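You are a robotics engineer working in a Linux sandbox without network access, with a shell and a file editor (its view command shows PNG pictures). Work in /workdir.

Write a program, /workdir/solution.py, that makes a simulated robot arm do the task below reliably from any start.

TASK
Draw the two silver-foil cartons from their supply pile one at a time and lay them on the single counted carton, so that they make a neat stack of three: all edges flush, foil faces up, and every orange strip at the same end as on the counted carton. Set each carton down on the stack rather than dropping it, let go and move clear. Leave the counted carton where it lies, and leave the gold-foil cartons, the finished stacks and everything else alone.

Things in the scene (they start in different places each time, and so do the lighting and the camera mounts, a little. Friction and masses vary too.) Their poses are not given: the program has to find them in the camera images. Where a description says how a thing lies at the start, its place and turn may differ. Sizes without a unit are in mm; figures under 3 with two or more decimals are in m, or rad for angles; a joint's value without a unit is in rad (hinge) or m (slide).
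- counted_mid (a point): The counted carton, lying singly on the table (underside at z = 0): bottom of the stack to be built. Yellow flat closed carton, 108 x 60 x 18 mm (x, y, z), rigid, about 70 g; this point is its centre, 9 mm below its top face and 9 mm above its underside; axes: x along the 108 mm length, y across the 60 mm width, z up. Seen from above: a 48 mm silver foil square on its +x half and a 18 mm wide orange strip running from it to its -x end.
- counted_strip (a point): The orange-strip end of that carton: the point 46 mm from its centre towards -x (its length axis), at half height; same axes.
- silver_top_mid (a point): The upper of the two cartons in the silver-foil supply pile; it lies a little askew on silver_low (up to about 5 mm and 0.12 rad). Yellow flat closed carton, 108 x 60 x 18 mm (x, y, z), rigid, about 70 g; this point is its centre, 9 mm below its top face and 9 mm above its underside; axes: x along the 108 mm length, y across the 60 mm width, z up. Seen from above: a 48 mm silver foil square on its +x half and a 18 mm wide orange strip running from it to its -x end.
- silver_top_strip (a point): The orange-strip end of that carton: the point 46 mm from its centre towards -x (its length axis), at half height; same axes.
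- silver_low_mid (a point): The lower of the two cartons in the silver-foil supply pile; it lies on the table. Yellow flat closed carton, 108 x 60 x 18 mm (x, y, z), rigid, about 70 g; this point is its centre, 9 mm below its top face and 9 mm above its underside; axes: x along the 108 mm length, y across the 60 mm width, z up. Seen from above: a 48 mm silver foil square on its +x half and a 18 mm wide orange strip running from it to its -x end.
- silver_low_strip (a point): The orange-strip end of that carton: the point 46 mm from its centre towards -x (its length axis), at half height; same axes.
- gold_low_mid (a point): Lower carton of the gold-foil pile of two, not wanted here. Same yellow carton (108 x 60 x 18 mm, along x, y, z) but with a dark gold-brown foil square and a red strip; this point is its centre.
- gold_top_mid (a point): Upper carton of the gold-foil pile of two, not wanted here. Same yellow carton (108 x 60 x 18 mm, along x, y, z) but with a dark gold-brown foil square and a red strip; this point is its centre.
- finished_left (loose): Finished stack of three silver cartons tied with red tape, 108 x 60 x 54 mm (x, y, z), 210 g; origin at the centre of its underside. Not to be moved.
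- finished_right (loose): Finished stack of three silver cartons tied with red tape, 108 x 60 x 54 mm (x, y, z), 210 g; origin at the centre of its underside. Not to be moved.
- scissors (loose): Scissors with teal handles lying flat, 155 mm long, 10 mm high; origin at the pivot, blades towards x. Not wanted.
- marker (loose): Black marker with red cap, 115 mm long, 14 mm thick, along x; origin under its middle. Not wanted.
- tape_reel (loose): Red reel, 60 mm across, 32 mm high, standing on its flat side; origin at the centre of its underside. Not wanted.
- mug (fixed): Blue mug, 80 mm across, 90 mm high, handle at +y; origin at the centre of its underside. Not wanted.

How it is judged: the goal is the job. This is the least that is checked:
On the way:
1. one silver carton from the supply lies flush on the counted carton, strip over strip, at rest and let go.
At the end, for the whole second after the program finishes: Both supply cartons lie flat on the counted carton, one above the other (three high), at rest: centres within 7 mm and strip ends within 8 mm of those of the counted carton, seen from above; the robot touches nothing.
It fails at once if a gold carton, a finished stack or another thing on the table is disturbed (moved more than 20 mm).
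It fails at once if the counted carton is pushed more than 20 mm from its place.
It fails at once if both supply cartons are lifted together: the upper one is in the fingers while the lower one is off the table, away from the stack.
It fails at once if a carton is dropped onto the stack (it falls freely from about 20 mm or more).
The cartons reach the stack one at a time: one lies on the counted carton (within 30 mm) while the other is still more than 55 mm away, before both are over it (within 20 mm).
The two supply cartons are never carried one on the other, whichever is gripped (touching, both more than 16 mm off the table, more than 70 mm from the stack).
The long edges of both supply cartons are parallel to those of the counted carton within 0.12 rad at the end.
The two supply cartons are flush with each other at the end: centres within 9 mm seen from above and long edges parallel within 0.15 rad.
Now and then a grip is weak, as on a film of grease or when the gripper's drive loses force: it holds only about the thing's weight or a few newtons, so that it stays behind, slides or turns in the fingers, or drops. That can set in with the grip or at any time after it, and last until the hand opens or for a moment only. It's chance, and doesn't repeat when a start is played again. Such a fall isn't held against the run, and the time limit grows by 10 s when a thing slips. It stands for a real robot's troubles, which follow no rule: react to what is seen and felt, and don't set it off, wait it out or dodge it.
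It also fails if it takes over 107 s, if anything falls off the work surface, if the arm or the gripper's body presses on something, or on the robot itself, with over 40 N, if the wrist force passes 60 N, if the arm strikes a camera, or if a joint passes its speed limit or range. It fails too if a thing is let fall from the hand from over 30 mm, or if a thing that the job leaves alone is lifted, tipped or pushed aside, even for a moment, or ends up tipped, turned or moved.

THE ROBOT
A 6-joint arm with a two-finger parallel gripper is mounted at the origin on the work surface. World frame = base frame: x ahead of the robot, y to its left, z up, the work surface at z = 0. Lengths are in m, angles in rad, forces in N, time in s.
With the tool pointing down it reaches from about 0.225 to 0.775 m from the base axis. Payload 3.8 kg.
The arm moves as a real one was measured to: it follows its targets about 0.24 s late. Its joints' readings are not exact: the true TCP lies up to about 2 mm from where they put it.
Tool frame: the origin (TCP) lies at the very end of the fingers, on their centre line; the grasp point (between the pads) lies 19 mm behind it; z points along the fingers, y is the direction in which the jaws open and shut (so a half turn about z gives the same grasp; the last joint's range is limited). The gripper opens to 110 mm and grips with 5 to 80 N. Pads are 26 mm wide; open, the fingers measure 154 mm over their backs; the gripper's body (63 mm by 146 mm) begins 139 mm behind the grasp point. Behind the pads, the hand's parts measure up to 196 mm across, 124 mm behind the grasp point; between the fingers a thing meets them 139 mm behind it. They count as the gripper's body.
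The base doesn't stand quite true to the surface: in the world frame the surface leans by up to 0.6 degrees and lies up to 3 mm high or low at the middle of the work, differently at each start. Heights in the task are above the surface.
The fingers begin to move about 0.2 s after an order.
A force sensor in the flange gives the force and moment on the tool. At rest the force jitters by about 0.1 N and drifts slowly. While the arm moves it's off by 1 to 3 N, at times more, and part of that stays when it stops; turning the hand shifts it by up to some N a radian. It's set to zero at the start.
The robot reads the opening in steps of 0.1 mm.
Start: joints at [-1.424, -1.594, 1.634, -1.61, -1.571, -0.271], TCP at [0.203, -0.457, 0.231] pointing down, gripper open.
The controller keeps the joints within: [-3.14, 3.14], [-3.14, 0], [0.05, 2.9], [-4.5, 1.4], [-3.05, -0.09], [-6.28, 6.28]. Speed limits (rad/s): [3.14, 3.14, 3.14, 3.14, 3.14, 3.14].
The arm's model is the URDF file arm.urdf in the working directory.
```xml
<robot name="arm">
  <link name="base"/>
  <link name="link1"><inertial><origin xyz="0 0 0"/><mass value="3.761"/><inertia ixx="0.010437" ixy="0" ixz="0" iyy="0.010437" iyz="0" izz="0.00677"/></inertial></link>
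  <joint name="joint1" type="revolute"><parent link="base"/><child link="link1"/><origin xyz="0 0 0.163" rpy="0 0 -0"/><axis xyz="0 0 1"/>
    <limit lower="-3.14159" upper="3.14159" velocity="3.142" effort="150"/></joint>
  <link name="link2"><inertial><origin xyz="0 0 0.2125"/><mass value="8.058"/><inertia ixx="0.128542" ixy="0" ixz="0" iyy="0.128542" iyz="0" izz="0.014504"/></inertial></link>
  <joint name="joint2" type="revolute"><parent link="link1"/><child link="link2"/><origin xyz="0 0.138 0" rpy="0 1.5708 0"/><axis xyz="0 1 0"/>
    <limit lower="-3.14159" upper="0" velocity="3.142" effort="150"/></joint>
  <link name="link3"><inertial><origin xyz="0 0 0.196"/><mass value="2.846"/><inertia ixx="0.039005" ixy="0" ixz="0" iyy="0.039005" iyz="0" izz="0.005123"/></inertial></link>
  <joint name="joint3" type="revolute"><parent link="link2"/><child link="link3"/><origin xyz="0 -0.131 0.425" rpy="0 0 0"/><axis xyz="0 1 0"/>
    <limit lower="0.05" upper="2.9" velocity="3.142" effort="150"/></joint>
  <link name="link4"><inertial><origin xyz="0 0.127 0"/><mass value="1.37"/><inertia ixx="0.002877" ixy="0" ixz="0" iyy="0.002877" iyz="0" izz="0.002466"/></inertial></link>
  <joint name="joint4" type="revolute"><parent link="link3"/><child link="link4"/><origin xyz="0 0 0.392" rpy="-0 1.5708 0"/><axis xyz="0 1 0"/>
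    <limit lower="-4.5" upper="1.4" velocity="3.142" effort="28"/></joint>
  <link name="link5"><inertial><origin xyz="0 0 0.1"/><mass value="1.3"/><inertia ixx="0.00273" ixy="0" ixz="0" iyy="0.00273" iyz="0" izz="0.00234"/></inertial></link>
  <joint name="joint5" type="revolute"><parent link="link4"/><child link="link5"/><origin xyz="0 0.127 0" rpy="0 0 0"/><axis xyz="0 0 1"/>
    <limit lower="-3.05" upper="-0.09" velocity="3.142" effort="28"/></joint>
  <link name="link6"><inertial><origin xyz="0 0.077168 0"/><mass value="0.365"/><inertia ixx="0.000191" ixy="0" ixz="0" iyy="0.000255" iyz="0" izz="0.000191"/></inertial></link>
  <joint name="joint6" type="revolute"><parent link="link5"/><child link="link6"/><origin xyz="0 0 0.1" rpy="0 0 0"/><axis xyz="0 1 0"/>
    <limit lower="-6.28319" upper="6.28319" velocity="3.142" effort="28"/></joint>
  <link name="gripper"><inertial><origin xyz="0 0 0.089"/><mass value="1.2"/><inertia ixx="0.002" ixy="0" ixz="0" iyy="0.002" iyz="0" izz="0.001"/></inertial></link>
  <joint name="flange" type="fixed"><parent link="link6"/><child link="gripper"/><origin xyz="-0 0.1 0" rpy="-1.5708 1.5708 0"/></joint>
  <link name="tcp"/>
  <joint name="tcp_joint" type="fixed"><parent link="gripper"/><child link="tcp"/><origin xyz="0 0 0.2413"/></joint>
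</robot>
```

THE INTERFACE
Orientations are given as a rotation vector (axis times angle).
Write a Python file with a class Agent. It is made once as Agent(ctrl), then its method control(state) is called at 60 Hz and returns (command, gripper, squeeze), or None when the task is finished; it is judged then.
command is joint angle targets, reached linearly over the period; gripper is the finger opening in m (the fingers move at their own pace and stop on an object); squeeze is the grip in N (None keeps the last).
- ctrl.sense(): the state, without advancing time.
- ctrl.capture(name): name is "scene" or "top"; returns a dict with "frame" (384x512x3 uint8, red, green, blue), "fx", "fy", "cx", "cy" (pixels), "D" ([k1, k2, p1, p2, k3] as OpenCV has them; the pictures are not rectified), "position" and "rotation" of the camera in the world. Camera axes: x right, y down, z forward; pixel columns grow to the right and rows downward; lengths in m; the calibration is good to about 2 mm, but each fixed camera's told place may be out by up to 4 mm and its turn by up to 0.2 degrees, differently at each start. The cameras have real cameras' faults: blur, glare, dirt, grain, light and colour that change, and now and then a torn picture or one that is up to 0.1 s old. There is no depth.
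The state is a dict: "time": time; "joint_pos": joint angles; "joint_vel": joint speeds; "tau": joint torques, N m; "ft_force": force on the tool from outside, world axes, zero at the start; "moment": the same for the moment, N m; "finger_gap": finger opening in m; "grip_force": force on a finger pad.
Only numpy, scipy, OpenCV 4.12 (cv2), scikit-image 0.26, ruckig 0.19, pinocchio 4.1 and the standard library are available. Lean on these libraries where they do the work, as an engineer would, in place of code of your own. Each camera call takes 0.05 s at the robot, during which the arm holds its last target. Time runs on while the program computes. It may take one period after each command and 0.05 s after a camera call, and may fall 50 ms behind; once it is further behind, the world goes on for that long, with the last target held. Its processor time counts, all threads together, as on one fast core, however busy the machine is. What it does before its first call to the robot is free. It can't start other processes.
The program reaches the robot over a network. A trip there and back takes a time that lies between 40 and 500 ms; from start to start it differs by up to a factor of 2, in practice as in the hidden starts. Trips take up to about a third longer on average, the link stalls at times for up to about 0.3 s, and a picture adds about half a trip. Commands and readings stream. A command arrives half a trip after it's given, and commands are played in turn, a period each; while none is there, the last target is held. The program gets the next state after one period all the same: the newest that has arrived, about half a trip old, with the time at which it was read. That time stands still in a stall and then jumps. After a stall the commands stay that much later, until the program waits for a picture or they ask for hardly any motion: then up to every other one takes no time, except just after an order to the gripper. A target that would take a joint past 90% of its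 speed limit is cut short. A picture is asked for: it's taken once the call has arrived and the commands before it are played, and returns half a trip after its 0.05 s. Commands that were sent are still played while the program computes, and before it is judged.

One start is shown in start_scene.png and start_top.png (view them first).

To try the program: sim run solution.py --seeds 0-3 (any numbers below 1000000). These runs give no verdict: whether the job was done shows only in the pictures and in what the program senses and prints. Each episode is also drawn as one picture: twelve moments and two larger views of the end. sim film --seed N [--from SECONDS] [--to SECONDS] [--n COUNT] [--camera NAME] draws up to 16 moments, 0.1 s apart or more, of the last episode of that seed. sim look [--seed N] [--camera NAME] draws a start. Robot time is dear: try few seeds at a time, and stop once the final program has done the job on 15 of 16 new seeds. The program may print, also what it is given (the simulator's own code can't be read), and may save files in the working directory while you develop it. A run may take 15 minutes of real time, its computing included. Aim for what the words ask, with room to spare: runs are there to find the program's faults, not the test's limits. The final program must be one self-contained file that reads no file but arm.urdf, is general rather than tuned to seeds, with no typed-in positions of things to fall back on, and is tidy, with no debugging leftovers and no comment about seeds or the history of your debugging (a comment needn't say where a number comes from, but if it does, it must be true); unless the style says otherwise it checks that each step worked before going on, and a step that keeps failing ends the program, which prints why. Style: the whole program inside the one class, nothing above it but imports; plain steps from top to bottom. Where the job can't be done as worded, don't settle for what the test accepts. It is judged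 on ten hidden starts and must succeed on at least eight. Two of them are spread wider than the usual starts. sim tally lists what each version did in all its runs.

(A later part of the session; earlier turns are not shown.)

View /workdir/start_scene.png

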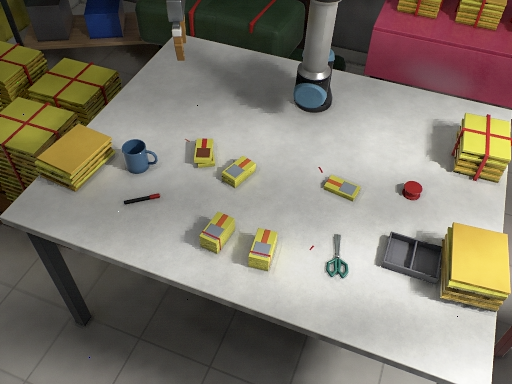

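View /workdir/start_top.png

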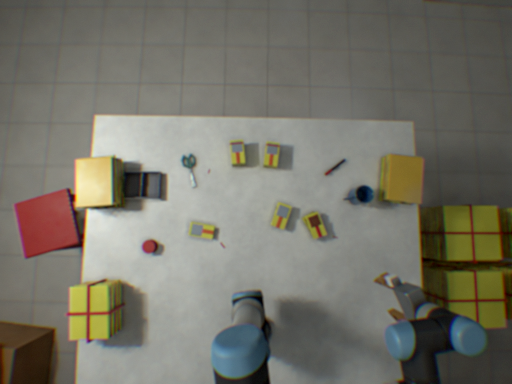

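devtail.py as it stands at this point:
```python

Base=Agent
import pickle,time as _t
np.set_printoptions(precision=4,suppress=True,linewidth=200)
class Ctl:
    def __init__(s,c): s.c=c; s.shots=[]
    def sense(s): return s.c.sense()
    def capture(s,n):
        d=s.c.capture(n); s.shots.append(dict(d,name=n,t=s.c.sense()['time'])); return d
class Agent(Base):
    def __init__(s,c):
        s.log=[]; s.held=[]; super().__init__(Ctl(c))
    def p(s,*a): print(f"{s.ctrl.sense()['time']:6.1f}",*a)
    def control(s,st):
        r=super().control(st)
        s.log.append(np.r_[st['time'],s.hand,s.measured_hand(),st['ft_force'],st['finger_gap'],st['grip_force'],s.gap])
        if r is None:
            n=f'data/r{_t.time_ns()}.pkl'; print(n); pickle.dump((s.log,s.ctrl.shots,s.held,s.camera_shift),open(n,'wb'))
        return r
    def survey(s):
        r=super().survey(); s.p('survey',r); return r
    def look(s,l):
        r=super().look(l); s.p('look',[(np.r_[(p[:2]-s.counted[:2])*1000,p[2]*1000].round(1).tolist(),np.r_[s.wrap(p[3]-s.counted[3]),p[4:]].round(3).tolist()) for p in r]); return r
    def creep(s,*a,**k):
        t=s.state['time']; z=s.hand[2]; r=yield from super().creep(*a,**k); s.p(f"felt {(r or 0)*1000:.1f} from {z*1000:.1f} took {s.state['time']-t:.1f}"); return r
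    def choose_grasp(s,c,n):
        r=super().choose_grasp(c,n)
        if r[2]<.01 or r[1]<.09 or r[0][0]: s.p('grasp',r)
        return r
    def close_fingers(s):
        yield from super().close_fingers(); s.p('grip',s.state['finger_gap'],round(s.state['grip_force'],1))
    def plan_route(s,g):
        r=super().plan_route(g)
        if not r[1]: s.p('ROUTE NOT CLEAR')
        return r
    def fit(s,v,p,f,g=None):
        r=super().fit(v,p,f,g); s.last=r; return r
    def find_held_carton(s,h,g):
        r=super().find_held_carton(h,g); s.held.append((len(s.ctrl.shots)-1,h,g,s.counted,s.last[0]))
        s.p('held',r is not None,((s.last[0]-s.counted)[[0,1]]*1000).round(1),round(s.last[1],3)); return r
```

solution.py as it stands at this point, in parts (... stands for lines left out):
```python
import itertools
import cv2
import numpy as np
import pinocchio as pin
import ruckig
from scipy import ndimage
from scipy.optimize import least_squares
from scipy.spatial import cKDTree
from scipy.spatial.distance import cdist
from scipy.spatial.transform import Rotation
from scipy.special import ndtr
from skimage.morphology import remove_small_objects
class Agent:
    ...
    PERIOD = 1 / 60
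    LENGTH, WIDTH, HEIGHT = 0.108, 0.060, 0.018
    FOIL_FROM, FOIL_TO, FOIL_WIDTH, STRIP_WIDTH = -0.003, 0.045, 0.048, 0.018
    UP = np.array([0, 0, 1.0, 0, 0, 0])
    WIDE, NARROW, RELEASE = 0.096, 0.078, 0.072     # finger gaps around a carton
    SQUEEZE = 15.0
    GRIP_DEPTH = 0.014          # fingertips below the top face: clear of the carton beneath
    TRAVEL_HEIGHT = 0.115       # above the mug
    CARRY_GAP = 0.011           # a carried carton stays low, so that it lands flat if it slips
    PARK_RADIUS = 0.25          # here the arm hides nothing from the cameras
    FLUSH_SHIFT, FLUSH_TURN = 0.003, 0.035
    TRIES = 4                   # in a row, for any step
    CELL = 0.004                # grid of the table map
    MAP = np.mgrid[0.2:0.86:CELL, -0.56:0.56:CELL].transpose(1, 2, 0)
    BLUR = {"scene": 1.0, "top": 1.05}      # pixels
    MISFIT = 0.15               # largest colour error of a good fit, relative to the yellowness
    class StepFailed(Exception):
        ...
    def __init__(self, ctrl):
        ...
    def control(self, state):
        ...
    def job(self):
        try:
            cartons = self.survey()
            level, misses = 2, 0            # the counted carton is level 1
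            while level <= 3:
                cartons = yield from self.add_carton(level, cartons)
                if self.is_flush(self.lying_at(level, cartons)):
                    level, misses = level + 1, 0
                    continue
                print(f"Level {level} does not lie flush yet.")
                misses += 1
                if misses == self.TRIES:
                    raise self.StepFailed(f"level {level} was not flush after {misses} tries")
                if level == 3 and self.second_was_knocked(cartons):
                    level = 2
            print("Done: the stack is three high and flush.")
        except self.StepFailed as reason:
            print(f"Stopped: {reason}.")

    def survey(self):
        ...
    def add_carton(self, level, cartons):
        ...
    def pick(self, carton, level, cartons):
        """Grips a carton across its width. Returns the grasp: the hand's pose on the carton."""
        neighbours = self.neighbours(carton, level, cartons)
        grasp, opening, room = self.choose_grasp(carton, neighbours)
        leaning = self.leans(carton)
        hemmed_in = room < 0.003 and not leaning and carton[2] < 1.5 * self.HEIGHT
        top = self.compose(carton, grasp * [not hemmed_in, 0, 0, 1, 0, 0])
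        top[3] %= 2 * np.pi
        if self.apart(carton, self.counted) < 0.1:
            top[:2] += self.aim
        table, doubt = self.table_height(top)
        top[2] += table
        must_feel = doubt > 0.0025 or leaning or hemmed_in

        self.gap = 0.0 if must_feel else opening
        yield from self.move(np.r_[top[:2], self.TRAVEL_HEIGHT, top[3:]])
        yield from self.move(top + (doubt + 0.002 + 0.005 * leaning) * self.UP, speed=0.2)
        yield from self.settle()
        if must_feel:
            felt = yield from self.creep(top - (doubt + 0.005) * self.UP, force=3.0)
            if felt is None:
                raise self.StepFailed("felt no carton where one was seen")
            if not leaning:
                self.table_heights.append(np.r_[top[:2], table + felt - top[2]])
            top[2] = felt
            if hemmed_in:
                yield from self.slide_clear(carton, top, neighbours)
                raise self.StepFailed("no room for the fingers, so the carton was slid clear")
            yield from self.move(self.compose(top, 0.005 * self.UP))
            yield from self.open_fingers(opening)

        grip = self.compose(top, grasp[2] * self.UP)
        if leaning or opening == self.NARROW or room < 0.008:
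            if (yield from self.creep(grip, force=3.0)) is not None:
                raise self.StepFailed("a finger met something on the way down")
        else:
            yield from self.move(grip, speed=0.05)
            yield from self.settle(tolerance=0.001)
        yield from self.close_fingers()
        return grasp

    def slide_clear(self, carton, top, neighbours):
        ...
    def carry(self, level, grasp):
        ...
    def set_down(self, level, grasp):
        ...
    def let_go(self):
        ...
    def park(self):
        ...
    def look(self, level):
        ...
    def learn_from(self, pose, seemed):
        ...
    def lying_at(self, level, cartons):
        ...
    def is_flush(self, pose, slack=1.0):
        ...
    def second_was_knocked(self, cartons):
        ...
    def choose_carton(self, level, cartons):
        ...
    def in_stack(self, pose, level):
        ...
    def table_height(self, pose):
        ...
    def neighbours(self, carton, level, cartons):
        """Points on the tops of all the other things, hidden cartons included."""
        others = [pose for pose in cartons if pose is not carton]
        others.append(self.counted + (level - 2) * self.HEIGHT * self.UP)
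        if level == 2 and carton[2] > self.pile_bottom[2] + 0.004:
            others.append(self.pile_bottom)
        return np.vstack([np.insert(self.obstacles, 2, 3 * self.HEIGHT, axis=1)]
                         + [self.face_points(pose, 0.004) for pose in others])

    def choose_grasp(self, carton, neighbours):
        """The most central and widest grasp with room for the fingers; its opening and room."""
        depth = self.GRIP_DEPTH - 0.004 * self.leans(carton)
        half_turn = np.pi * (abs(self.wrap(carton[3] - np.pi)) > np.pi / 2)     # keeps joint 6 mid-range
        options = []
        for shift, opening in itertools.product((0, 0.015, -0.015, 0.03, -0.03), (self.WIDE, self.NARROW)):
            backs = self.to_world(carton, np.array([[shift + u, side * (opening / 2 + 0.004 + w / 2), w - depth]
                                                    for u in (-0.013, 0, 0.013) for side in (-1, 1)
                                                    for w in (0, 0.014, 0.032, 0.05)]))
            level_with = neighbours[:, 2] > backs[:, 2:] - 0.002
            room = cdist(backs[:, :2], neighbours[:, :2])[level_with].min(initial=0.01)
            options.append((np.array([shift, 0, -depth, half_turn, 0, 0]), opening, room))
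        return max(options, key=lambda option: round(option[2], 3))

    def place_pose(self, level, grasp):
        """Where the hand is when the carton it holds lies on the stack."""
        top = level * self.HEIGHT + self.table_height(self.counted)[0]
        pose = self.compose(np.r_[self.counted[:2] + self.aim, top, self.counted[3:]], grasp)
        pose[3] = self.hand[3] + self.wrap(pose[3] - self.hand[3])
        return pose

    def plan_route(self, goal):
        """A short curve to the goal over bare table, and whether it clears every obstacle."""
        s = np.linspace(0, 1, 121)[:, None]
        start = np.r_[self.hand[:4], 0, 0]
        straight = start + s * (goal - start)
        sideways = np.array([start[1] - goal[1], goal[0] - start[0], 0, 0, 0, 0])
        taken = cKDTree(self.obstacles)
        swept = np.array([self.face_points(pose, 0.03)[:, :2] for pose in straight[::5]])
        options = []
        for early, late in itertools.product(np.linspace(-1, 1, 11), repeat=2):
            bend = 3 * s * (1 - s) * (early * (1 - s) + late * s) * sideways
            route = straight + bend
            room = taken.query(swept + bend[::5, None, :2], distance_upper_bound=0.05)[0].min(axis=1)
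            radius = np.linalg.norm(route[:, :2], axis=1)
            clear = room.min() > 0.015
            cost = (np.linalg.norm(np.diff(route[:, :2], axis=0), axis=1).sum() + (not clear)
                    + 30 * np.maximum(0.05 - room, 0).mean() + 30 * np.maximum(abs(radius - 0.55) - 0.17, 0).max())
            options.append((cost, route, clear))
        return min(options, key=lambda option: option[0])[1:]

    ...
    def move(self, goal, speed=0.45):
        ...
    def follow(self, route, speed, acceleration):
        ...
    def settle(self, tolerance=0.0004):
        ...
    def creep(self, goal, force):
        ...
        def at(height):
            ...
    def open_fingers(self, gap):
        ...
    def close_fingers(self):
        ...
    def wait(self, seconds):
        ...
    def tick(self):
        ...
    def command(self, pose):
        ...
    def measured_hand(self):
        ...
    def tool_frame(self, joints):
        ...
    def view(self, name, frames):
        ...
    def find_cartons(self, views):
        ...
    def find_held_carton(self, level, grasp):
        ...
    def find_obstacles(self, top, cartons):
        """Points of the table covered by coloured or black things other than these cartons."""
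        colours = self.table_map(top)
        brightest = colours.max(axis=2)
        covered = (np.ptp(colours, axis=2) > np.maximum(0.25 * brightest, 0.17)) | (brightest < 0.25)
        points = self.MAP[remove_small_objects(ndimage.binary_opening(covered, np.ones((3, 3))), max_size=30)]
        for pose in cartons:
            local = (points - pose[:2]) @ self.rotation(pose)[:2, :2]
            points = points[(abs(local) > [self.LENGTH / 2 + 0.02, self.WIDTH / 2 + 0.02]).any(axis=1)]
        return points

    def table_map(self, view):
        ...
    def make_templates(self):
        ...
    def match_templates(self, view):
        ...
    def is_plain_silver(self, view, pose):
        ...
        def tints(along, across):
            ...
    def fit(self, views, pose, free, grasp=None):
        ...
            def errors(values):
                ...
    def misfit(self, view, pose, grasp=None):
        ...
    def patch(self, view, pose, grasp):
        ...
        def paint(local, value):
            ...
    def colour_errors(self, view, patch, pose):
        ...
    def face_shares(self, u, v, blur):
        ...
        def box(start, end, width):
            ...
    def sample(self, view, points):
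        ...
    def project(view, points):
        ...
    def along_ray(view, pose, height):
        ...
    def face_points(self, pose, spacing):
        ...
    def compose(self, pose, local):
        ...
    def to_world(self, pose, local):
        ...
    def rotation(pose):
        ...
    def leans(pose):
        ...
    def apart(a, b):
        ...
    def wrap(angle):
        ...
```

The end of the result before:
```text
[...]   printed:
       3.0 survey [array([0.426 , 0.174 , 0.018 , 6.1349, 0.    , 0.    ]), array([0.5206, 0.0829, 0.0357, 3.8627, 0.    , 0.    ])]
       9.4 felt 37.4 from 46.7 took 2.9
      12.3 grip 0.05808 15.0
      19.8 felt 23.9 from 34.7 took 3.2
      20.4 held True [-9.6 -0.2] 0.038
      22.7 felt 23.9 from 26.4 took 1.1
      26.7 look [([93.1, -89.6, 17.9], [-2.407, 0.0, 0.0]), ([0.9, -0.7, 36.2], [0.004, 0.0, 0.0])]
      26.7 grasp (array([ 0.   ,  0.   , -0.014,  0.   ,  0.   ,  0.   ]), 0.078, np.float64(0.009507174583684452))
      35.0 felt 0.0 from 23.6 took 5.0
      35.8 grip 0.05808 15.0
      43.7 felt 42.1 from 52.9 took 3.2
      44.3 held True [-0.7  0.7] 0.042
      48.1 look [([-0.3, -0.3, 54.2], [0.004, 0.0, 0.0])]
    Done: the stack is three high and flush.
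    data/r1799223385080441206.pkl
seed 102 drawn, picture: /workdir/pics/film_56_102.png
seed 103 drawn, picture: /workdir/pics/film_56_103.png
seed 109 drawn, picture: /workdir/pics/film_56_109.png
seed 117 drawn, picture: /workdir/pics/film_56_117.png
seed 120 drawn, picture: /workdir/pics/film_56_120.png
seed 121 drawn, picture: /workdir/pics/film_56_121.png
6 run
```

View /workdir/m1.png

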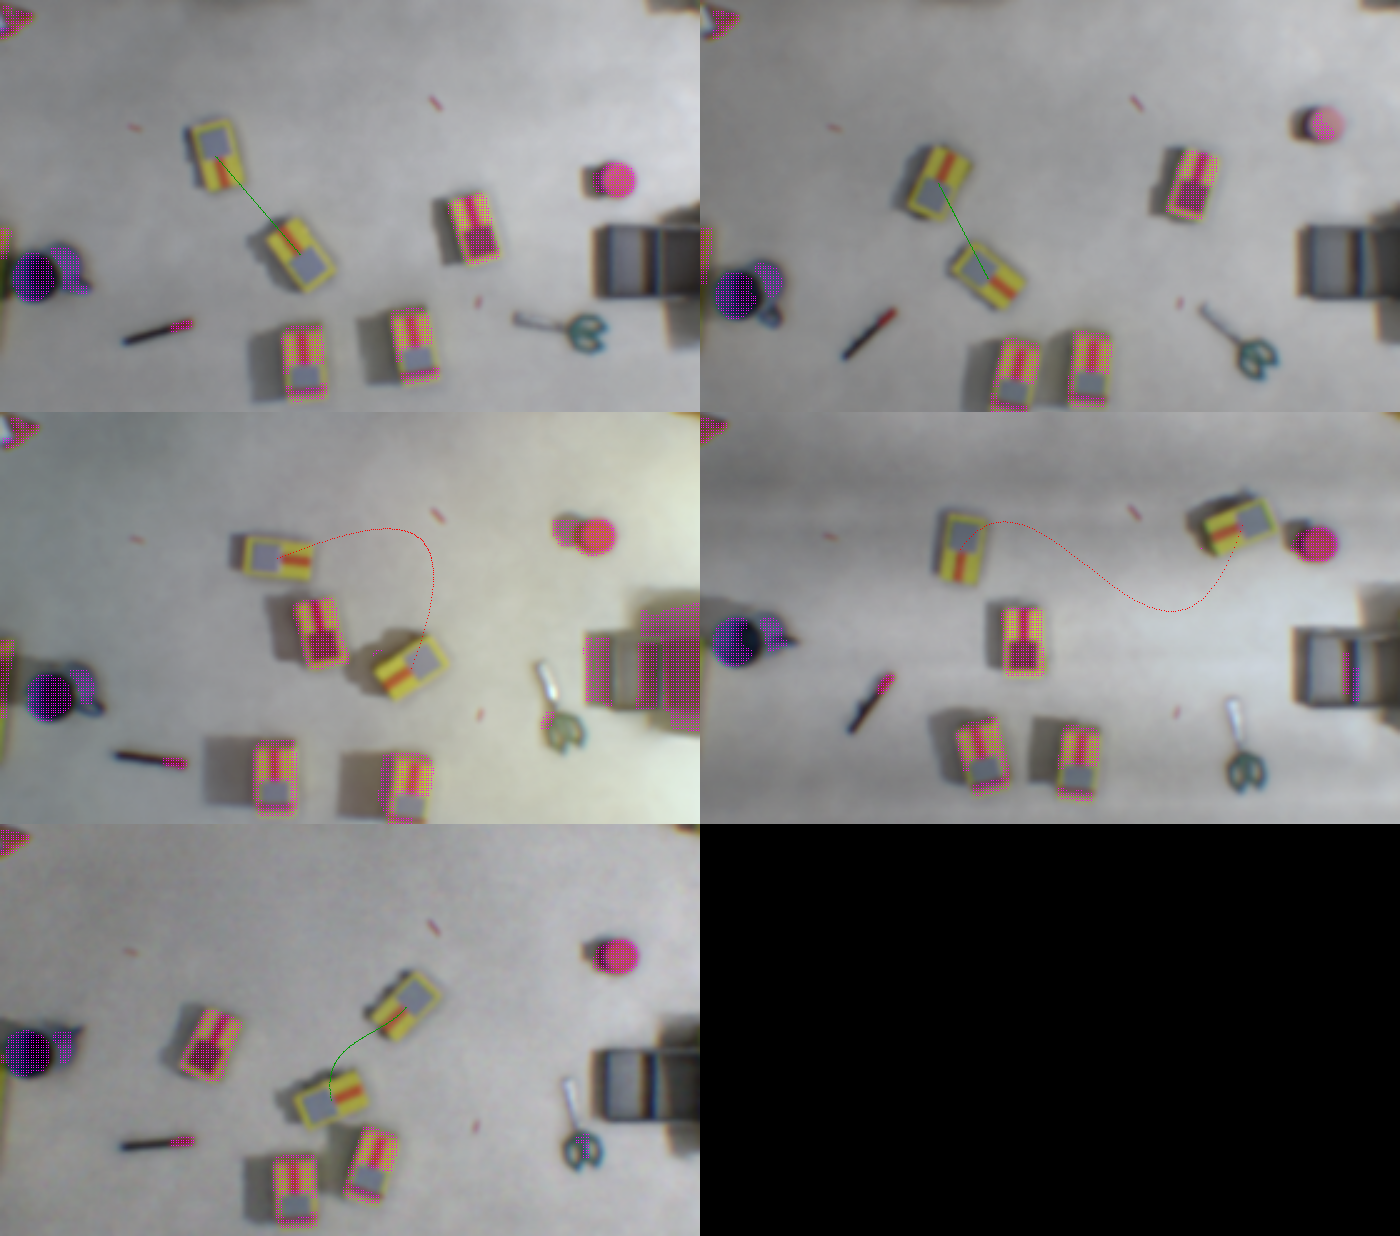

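```bash
cd /workdir; python - <<'E'
s=open('solution.py').read()
def rep(a,b):
    global s
    assert s.count(a)==1,a
    s=s.replace(a,b)
def between(a,b,new):
    global s
    i=s.index(a); j=s.index(b,i); s=s[:i]+new+s[j:]
between('    def choose_grasp','    def place_pose','''    def choose_grasp(self, carton, level, neighbours):
        """The most central and widest grasp with room for the fingers, here and at the stack.
        Returns the grasp, the opening to approach with, and the room here."""
        depth = self.GRIP_DEPTH - 0.004 * self.leans(carton)
        half_turn = np.pi * (abs(self.wrap(carton[3] - np.pi)) > np.pi / 2)     # keeps joint 6 mid-range
        stacked = self.counted + (level - 1) * self.HEIGHT * self.UP
        options = []
        for shift, opening in itertools.product((0, 0.015, -0.015, 0.03, -0.03), (self.WIDE, self.NARROW)):
            grasp = np.array([shift, 0, -depth, half_turn, 0, 0])
            here = self.finger_room(self.compose(carton, grasp), opening, neighbours)
            there = self.finger_room(self.compose(stacked, grasp), self.RELEASE, self.obstacles)
            options.append((round(min(here, there), 3), grasp, opening, here))
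        return max(options, key=lambda option: option[0])[1:]

    def finger_room(self, hand, opening, tops):
        """How far, up to 10 mm, the backs of the wedge-shaped fingers stay from these tops."""
        backs = self.to_world(hand, np.array([[u, side * (opening / 2 + 0.004 + w / 2), w] for u in (-0.013, 0, 0.013)
                                              for side in (-1, 1) for w in (0, 0.014, 0.032, 0.05)]))
        in_reach = tops[:, 2] > backs[:, 2:] - 0.002
        return cdist(backs[:, :2], tops[:, :2])[in_reach].min(initial=0.01)

''')
rep('self.choose_grasp(carton, neighbours)','self.choose_grasp(carton, level, neighbours)')
rep('''np.vstack([np.insert(self.obstacles, 2, 3 * self.HEIGHT, axis=1)]
                         + [self.face_points(pose, 0.004) for pose in others])''','''np.vstack([self.obstacles] + [self.face_points(pose, 0.004) for pose in others])''')
rep('cKDTree(self.obstacles)','cKDTree(self.obstacles[:, :2])')
rep('''        """Points of the table covered by coloured or black things other than these cartons."""''','''        """Points on all coloured or black things but these cartons, taken as three cartons high."""''')
rep('''.any(axis=1)]
        return points
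''','''.any(axis=1)]
        return np.insert(points, 2, 3 * self.HEIGHT, axis=1)
''')
rep('''            print("Done: the stack is three high and flush.")''','''            off = self.apart(self.lying_at(3, cartons), self.counted)
            print(f"Done: three high and flush, the top carton {1000 * off:.1f} mm from true.")''')
open('solution.py','w').write(s)
s=open('devtail.py').read()
s=s.replace('choose_grasp(s,c,n)','choose_grasp(s,c,l,n)').replace('choose_grasp(c,n)','choose_grasp(c,l,n)')
open('devtail.py','w').write(s)
E
sed -n 1,400p solution.py; awk 'length>120' solution.py
```

```text
import itertools

import cv2
import numpy as np
import pinocchio as pin
import ruckig
from scipy import ndimage
from scipy.optimize import least_squares
from scipy.spatial import cKDTree
from scipy.spatial.distance import cdist
from scipy.spatial.transform import Rotation
from scipy.special import ndtr
from skimage.morphology import remove_small_objects


class Agent:
    """Stacks the two silver supply cartons on the counted carton.

    The cameras say where the cartons lie, touch says how high. A held carton is lined up
    with the counted one in the same camera, so the camera's calibration error drops out.

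    A pose is [x, y, z, yaw, pitch, roll]. A carton's pose is that of the middle of its top
    face, x towards the foil. The hand's is that of the fingertips, pointing down at zero
    pitch and roll, the jaws along y. Units are m, rad, N and s.
    """

    PERIOD = 1 / 60
    LENGTH, WIDTH, HEIGHT = 0.108, 0.060, 0.018
    FOIL_FROM, FOIL_TO, FOIL_WIDTH, STRIP_WIDTH = -0.003, 0.045, 0.048, 0.018
    UP = np.array([0, 0, 1.0, 0, 0, 0])

    WIDE, NARROW, RELEASE = 0.096, 0.078, 0.072     # finger gaps around a carton
    SQUEEZE = 15.0
    GRIP_DEPTH = 0.014          # fingertips below the top face: clear of the carton beneath
    TRAVEL_HEIGHT = 0.115       # above the mug
    CARRY_GAP = 0.011           # a carried carton stays low, so that it lands flat if it slips
    PARK_RADIUS = 0.25          # here the arm hides nothing from the cameras
    FLUSH_SHIFT, FLUSH_TURN = 0.003, 0.035
    TRIES = 4                   # in a row, for any step

    CELL = 0.004                # grid of the table map
    MAP = np.mgrid[0.2:0.86:CELL, -0.56:0.56:CELL].transpose(1, 2, 0)
    BLUR = {"scene": 1.0, "top": 1.05}      # pixels
    MISFIT = 0.15               # largest colour error of a good fit, relative to the yellowness

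    class StepFailed(Exception):
        """A step's check did not pass."""

    def __init__(self, ctrl):
        cv2.setNumThreads(1)
        self.model = pin.buildModelFromUrdf("arm.urdf")
        self.data = self.model.createData()
        self.tcp = self.model.getFrameId("tcp")
        self.templates = self.make_templates()
        self.ctrl = ctrl
        self.state = ctrl.sense()
        self.joints = np.array(self.state["joint_pos"])     # commanded
        self.hand = self.measured_hand()                    # commanded
        self.gap = self.WIDE                                # commanded
        self.holding = False
        self.camera_shift = {"scene": np.zeros(3), "top": np.zeros(3)}
        self.counted = None                 # pose of the counted carton
        self.pile_bottom = None             # pose of the lower supply carton
        self.obstacles = None               # points covered by things to be left alone
        self.table_heights = []             # [x, y, z] of the table, as felt
        self.aim = np.zeros(2)              # hand position minus camera position at the stack
        self.held_bias = np.zeros(2)        # where a held carton seems to be minus where it is
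        self.steps = self.job()

    def control(self, state):
        self.state = state
        try:
            next(self.steps)
        except StopIteration:
            return None
        return self.joints, self.gap, self.SQUEEZE

    # ---------------------------------------------------------------- the job

    def job(self):
        try:
            cartons = self.survey()
            level, misses = 2, 0            # the counted carton is level 1
            while level <= 3:
                cartons = yield from self.add_carton(level, cartons)
                if self.is_flush(self.lying_at(level, cartons)):
                    level, misses = level + 1, 0
                    continue
                print(f"Level {level} does not lie flush yet.")
                misses += 1
                if misses == self.TRIES:
                    raise self.StepFailed(f"level {level} was not flush after {misses} tries")
                if level == 3 and self.second_was_knocked(cartons):
                    level = 2
            off = self.apart(self.lying_at(3, cartons), self.counted)
            print(f"Done: three high and flush, the top carton {1000 * off:.1f} mm from true.")
        except self.StepFailed as reason:
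            print(f"Stopped: {reason}.")

    def survey(self):
        """Finds the counted carton, the supply pile and the things to keep away from."""
        for _ in range(self.TRIES):
            views = [self.view("scene", 3), self.view("top", 3)]
            cartons = sorted(self.find_cartons(views), key=lambda pose: pose[2])
            if len(cartons) == 2 and 0.25 < (cartons[1][2] - cartons[0][2]) / self.HEIGHT < 1.75:
                break
        else:
            raise self.StepFailed("cannot make out one single silver carton and one pile of two")

        # Shift the cameras so that they agree on the counted carton, trusting "top" more.
        single, pile = cartons
        seen = [self.fit([view], self.along_ray(view, single, self.HEIGHT), [0, 1, 3])[0] for view in views]
        self.counted = 0.3 * seen[0] + 0.7 * seen[1]
        for view, pose in zip(views, seen):
            self.camera_shift[view["name"]] = self.counted[:3] - pose[:3]
            view["position"] += self.camera_shift[view["name"]]
        pile = self.fit(views, np.r_[pile[:2], 2 * self.HEIGHT, pile[3], 0, 0], [0, 1, 2, 3])[0]
        self.pile_bottom = pile - self.HEIGHT * self.UP
        self.obstacles = self.find_obstacles(views[1], [self.counted, pile])
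        return [self.counted, pile]

    def add_carton(self, level, cartons):
        """One try at laying a carton at this level. Returns the cartons in sight afterwards."""
        carton = self.choose_carton(level, cartons)
        placed, seemed = False, None
        try:
            grasp = yield from self.pick(carton, level, cartons)
            yield from self.carry(level, grasp)
            seemed = yield from self.set_down(level, grasp)
            placed = True
        except self.StepFailed as reason:
            print(f"Level {level}: {reason}.")
        yield from self.let_go()
        yield from self.park()
        cartons = self.look(level)
        if placed:
            self.learn_from(self.lying_at(level, cartons), seemed)
        return cartons

    def pick(self, carton, level, cartons):
        """Grips a carton across its width. Returns the grasp: the hand's pose on the carton."""
        neighbours = self.neighbours(carton, level, cartons)
        grasp, opening, room = self.choose_grasp(carton, level, neighbours)
        leaning = self.leans(carton)
        hemmed_in = room < 0.003 and not leaning and carton[2] < 1.5 * self.HEIGHT
        top = self.compose(carton, grasp * [not hemmed_in, 0, 0, 1, 0, 0])
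        top[3] %= 2 * np.pi
        if self.apart(carton, self.counted) < 0.1:
            top[:2] += self.aim
        table, doubt = self.table_height(top)
        top[2] += table
        must_feel = doubt > 0.0025 or leaning or hemmed_in

        self.gap = 0.0 if must_feel else opening
        yield from self.move(np.r_[top[:2], self.TRAVEL_HEIGHT, top[3:]])
        yield from self.move(top + (doubt + 0.002 + 0.005 * leaning) * self.UP, speed=0.2)
        yield from self.settle()
        if must_feel:
            felt = yield from self.creep(top - (doubt + 0.005) * self.UP, force=3.0)
            if felt is None:
                raise self.StepFailed("felt no carton where one was seen")
            if not leaning:
                self.table_heights.append(np.r_[top[:2], table + felt - top[2]])
            top[2] = felt
            if hemmed_in:
                yield from self.slide_clear(carton, top, neighbours)
                raise self.StepFailed("no room for the fingers, so the carton was slid clear")
            yield from self.move(self.compose(top, 0.005 * self.UP))
            yield from self.open_fingers(opening)

        grip = self.compose(top, grasp[2] * self.UP)
        if leaning or opening == self.NARROW or room < 0.008:
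            if (yield from self.creep(grip, force=3.0)) is not None:
                raise self.StepFailed("a finger met something on the way down")
        else:
            yield from self.move(grip, speed=0.05)
            yield from self.settle(tolerance=0.001)
        yield from self.close_fingers()
        return grasp

    def slide_clear(self, carton, top, neighbours):
        """Presses the shut fingers on a carton and draws it away from what it lies against."""
        nearest = np.argsort(np.linalg.norm(neighbours[:, :2] - carton[:2], axis=1))[:20]
        away = carton[:2] - neighbours[nearest, :2].mean(axis=0)
        yield from self.move(top - 0.0007 * self.UP)
        yield from self.move(self.hand + np.r_[0.04 * away / np.linalg.norm(away), 0, 0, 0, 0], speed=0.04)
        yield from self.settle(tolerance=0.002)

    def carry(self, level, grasp):
        """Lifts the carton, makes sure it came along, and brings it over the stack."""
        goal = self.place_pose(level, grasp) + self.CARRY_GAP * self.UP
        route, clear = self.plan_route(goal)
        lifted = max(self.hand[2] + self.GRIP_DEPTH + 0.006, goal[2])
        route[:, 2] = np.linspace(lifted, goal[2], len(route)) if clear else self.TRAVEL_HEIGHT
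        yield from self.move(route[0], speed=0.08)
        yield from self.settle(tolerance=0.002)
        yield from self.follow(route, speed=0.25, acceleration=0.6)
        yield from self.move(goal, speed=0.08)
        yield from self.settle()

    def set_down(self, level, grasp):
        """Feels for the stack and, if the carton is seen to be off, shifts it and feels again.
        Returns where the carton then seems to be, or None if it was not seen."""
        expected = self.place_pose(level, grasp)
        table, doubt = self.table_height(self.counted)
        felt = yield from self.creep(expected - (doubt + 0.002) * self.UP, force=2.0)
        if felt is None:
            raise self.StepFailed("did not feel the carton touch the stack")
        if abs(felt - expected[2]) < doubt:
            self.table_heights.append(np.r_[self.counted[:2], table + felt - expected[2]])

        yield from self.wait(0.3)
        seemed = self.find_held_carton(level, grasp)
        if seemed is None or self.apart(seemed - self.held_bias, self.counted) < 0.0012:
            return seemed
        shift = self.counted[:2] - (seemed - self.held_bias)
        self.aim += shift
        touching = np.r_[self.hand[:2] + shift, felt, self.hand[3:]]
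        yield from self.move(np.r_[self.hand[:2], felt + 0.0025, self.hand[3:]], speed=0.02)
        yield from self.move(touching + 0.0025 * self.UP, speed=0.03)
        yield from self.settle()
        if (yield from self.creep(touching - 0.004 * self.UP, force=2.0)) is None:
            raise self.StepFailed("did not feel the shifted carton touch the stack")
        return seemed + shift

    def let_go(self):
        self.holding = False
        if 0 < self.gap < self.RELEASE:
            yield from self.open_fingers(self.RELEASE)

    def park(self):
        yield from self.move(self.compose(self.hand, 0.02 * self.UP), speed=0.1)
        yield from self.move(np.r_[self.hand[:2], self.TRAVEL_HEIGHT, self.hand[3], 0, 0])
        inwards = self.hand[:2] * self.PARK_RADIUS / np.linalg.norm(self.hand[:2])
        yield from self.move(np.r_[inwards, self.hand[2:]])
        yield from self.settle(tolerance=0.04)

    def look(self, level):
        """The silver cartons in sight. Looks again, harder, if one is not accounted for."""
        for frames in (1, 3):
            cartons = self.find_cartons([self.view("scene", frames), self.view("top", frames)])
            loose = [pose for pose in cartons if not self.in_stack(pose, level)]
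            piled = [pose for pose in loose if pose[2] > 1.7 * self.HEIGHT and self.apart(pose, self.counted) > 0.07]
            if len(loose) + len(piled) >= 4 - level:
                break
        for pose in cartons:
            if self.in_stack(pose, 2) and not self.leans(pose):
                self.counted = np.r_[pose[:2], self.HEIGHT, pose[3:]]
        return cartons

    def learn_from(self, pose, seemed):
        """Corrects the aim and the held-carton bias by where a released carton really lies."""
        if pose is not None:
            self.aim += self.counted[:2] - pose[:2]
            if seemed is not None and self.apart(seemed, pose) < 0.005:
                self.held_bias = seemed - pose[:2]

    # ---------------------------------------------------------------- judging and planning

    def lying_at(self, level, cartons):
        """The carton that lies flat on the stack at this level, or None."""
        return next((pose for pose in cartons if round(pose[2] / self.HEIGHT) == level
                     and not self.leans(pose) and self.apart(pose, self.counted) < 0.03), None)

    def is_flush(self, pose, slack=1.0):
        return (pose is not None and self.apart(pose, self.counted) < slack * self.FLUSH_SHIFT
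                and abs(self.wrap(pose[3] - self.counted[3])) < slack * self.FLUSH_TURN)

    def second_was_knocked(self, cartons):
        """Whether the carton at level 2 lies free and clearly out of line."""
        second = self.lying_at(2, cartons)
        return second is not None and not self.is_flush(second, 1.6) and not any(map(self.leans, cartons))

    def choose_carton(self, level, cartons):
        """The loose carton to take: a leaning one, or else the highest, or else the nearest."""
        loose = [pose for pose in cartons if not self.in_stack(pose, level)]
        if not loose:
            raise self.StepFailed("no loose silver carton lies foil up in sight")
        return max(loose, key=lambda pose: (self.leans(pose), round(pose[2] / self.HEIGHT),
                                            -self.apart(pose, self.counted)))

    def in_stack(self, pose, level):
        """Whether this is one of the stack's cartons below the level."""
        return self.apart(pose, self.counted) < 0.02 and pose[2] < (level - 0.5) * self.HEIGHT

    def table_height(self, pose):
        """The table's height under a pose, and by how much that may be out."""
        if not self.table_heights:
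            return 0.0, 0.009
        nearest = min(reversed(self.table_heights), key=lambda point: round(self.apart(point, pose), 2))
        return nearest[2], 0.002 + 0.01 * self.apart(nearest, pose)

    def neighbours(self, carton, level, cartons):
        """Points on the tops of all the other things, hidden cartons included."""
        others = [pose for pose in cartons if pose is not carton]
        others.append(self.counted + (level - 2) * self.HEIGHT * self.UP)
        if level == 2 and carton[2] > self.pile_bottom[2] + 0.004:
            others.append(self.pile_bottom)
        return np.vstack([self.obstacles] + [self.face_points(pose, 0.004) for pose in others])

    def choose_grasp(self, carton, level, neighbours):
        """The most central and widest grasp with room for the fingers, here and at the stack.
        Returns the grasp, the opening to approach with, and the room here."""
        depth = self.GRIP_DEPTH - 0.004 * self.leans(carton)
        half_turn = np.pi * (abs(self.wrap(carton[3] - np.pi)) > np.pi / 2)     # keeps joint 6 mid-range
        stacked = self.counted + (level - 1) * self.HEIGHT * self.UP
        options = []
        for shift, opening in itertools.product((0, 0.015, -0.015, 0.03, -0.03), (self.WIDE, self.NARROW)):
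            grasp = np.array([shift, 0, -depth, half_turn, 0, 0])
            here = self.finger_room(self.compose(carton, grasp), opening, neighbours)
            there = self.finger_room(self.compose(stacked, grasp), self.RELEASE, self.obstacles)
            options.append((round(min(here, there), 3), grasp, opening, here))
        return max(options, key=lambda option: option[0])[1:]

    def finger_room(self, hand, opening, tops):
        """How far, up to 10 mm, the backs of the wedge-shaped fingers stay from these tops."""
        backs = self.to_world(hand, np.array([[u, side * (opening / 2 + 0.004 + w / 2), w] for u in (-0.013, 0, 0.013)
                                              for side in (-1, 1) for w in (0, 0.014, 0.032, 0.05)]))
        in_reach = tops[:, 2] > backs[:, 2:] - 0.002
        return cdist(backs[:, :2], tops[:, :2])[in_reach].min(initial=0.01)

    def place_pose(self, level, grasp):
        """Where the hand is when the carton it holds lies on the stack."""
        top = level * self.HEIGHT + self.table_height(self.counted)[0]
        pose = self.compose(np.r_[self.counted[:2] + self.aim, top, self.counted[3:]], grasp)
        pose[3] = self.hand[3] + self.wrap(pose[3] - self.hand[3])
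        return pose

    def plan_route(self, goal):
        """A short curve to the goal over bare table, and whether it clears every obstacle."""
        s = np.linspace(0, 1, 121)[:, None]
        start = np.r_[self.hand[:4], 0, 0]
        straight = start + s * (goal - start)
        sideways = np.array([start[1] - goal[1], goal[0] - start[0], 0, 0, 0, 0])
        taken = cKDTree(self.obstacles[:, :2])
        swept = np.array([self.face_points(pose, 0.03)[:, :2] for pose in straight[::5]])
        options = []
        for early, late in itertools.product(np.linspace(-1, 1, 11), repeat=2):
            bend = 3 * s * (1 - s) * (early * (1 - s) + late * s) * sideways
            route = straight + bend
            room = taken.query(swept + bend[::5, None, :2], distance_upper_bound=0.05)[0].min(axis=1)
            radius = np.linalg.norm(route[:, :2], axis=1)
            clear = room.min() > 0.015
            cost = (np.linalg.norm(np.diff(route[:, :2], axis=0), axis=1).sum() + (not clear)
                    + 30 * np.maximum(0.05 - room, 0).mean() + 30 * np.maximum(abs(radius - 0.55) - 0.17, 0).max())
            options.append((cost, route, clear))
        return min(options, key=lambda option: option[0])[1:]

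    # ---------------------------------------------------------------- moving

    def move(self, goal, speed=0.45):
        yield from self.follow(np.array([self.hand, goal]), speed, 1.5)

    def follow(self, route, speed, acceleration):
        """Streams a smooth motion through the poses of a route."""
        legs = np.linalg.norm(np.diff(route, axis=0) * [1, 1, 1, 0.23, 0.23, 0.23], axis=1)
        along = np.r_[0, np.cumsum(legs)]
        limits, timing = ruckig.InputParameter(1), ruckig.Trajectory(1)
        limits.current_position, limits.target_position = [0.0], [along[-1]]
        limits.max_velocity, limits.max_acceleration, limits.max_jerk = [speed], [acceleration], [8 * acceleration]
        ruckig.Ruckig(1).calculate(limits, timing)
        for time in np.arange(0, timing.duration, self.PERIOD) + self.PERIOD:
            distance = timing.at_time(min(time, timing.duration))[0][0]
            self.command(np.array([np.interp(distance, along, column) for column in route.T]))
            yield from self.tick()

    def settle(self, tolerance=0.0004):
        """Waits until the arm has caught up with its target."""
        for _ in range(round(3 / self.PERIOD)):
            error = self.measured_hand() - self.hand
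            if np.linalg.norm(error[:3]) < tolerance and abs(self.wrap(error[3])) < 20 * tolerance:
                return
            yield from self.tick()
        raise self.StepFailed("the arm did not reach its target")

    def creep(self, goal, force):
        """Creeps down to the goal. Stops at a contact and returns its height, or else None.

        The target never leads the measured height by more than 1.8 mm, which bounds the
        force however late the readings come."""
        start, heights, forces = self.hand, [], []

        def at(height):
            return start + (goal - start) * (height - start[2]) / (goal[2] - start[2])
        for _ in range(round(15 / self.PERIOD)):
            heights.append(self.measured_hand()[2])
            forces.append(self.state["ft_force"][2])
            pushes = np.array(forces) - np.median(forces[:12])
            if len(pushes) > 12 and pushes[-3:].min() > force:
                self.command(at(heights[-1] + 0.0002))
                return heights[np.nonzero(pushes < 1)[0][-1]]
            if heights[-1] < goal[2] + 0.0005:
                return None
            wanted = max(self.hand[2] - 0.006 * self.PERIOD, heights[-1] - 0.0018, goal[2])
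            self.command(at(min(wanted, self.hand[2])))
            yield from self.tick()
        raise self.StepFailed("the hand did not come down")

    def open_fingers(self, gap):
        self.gap = gap
```

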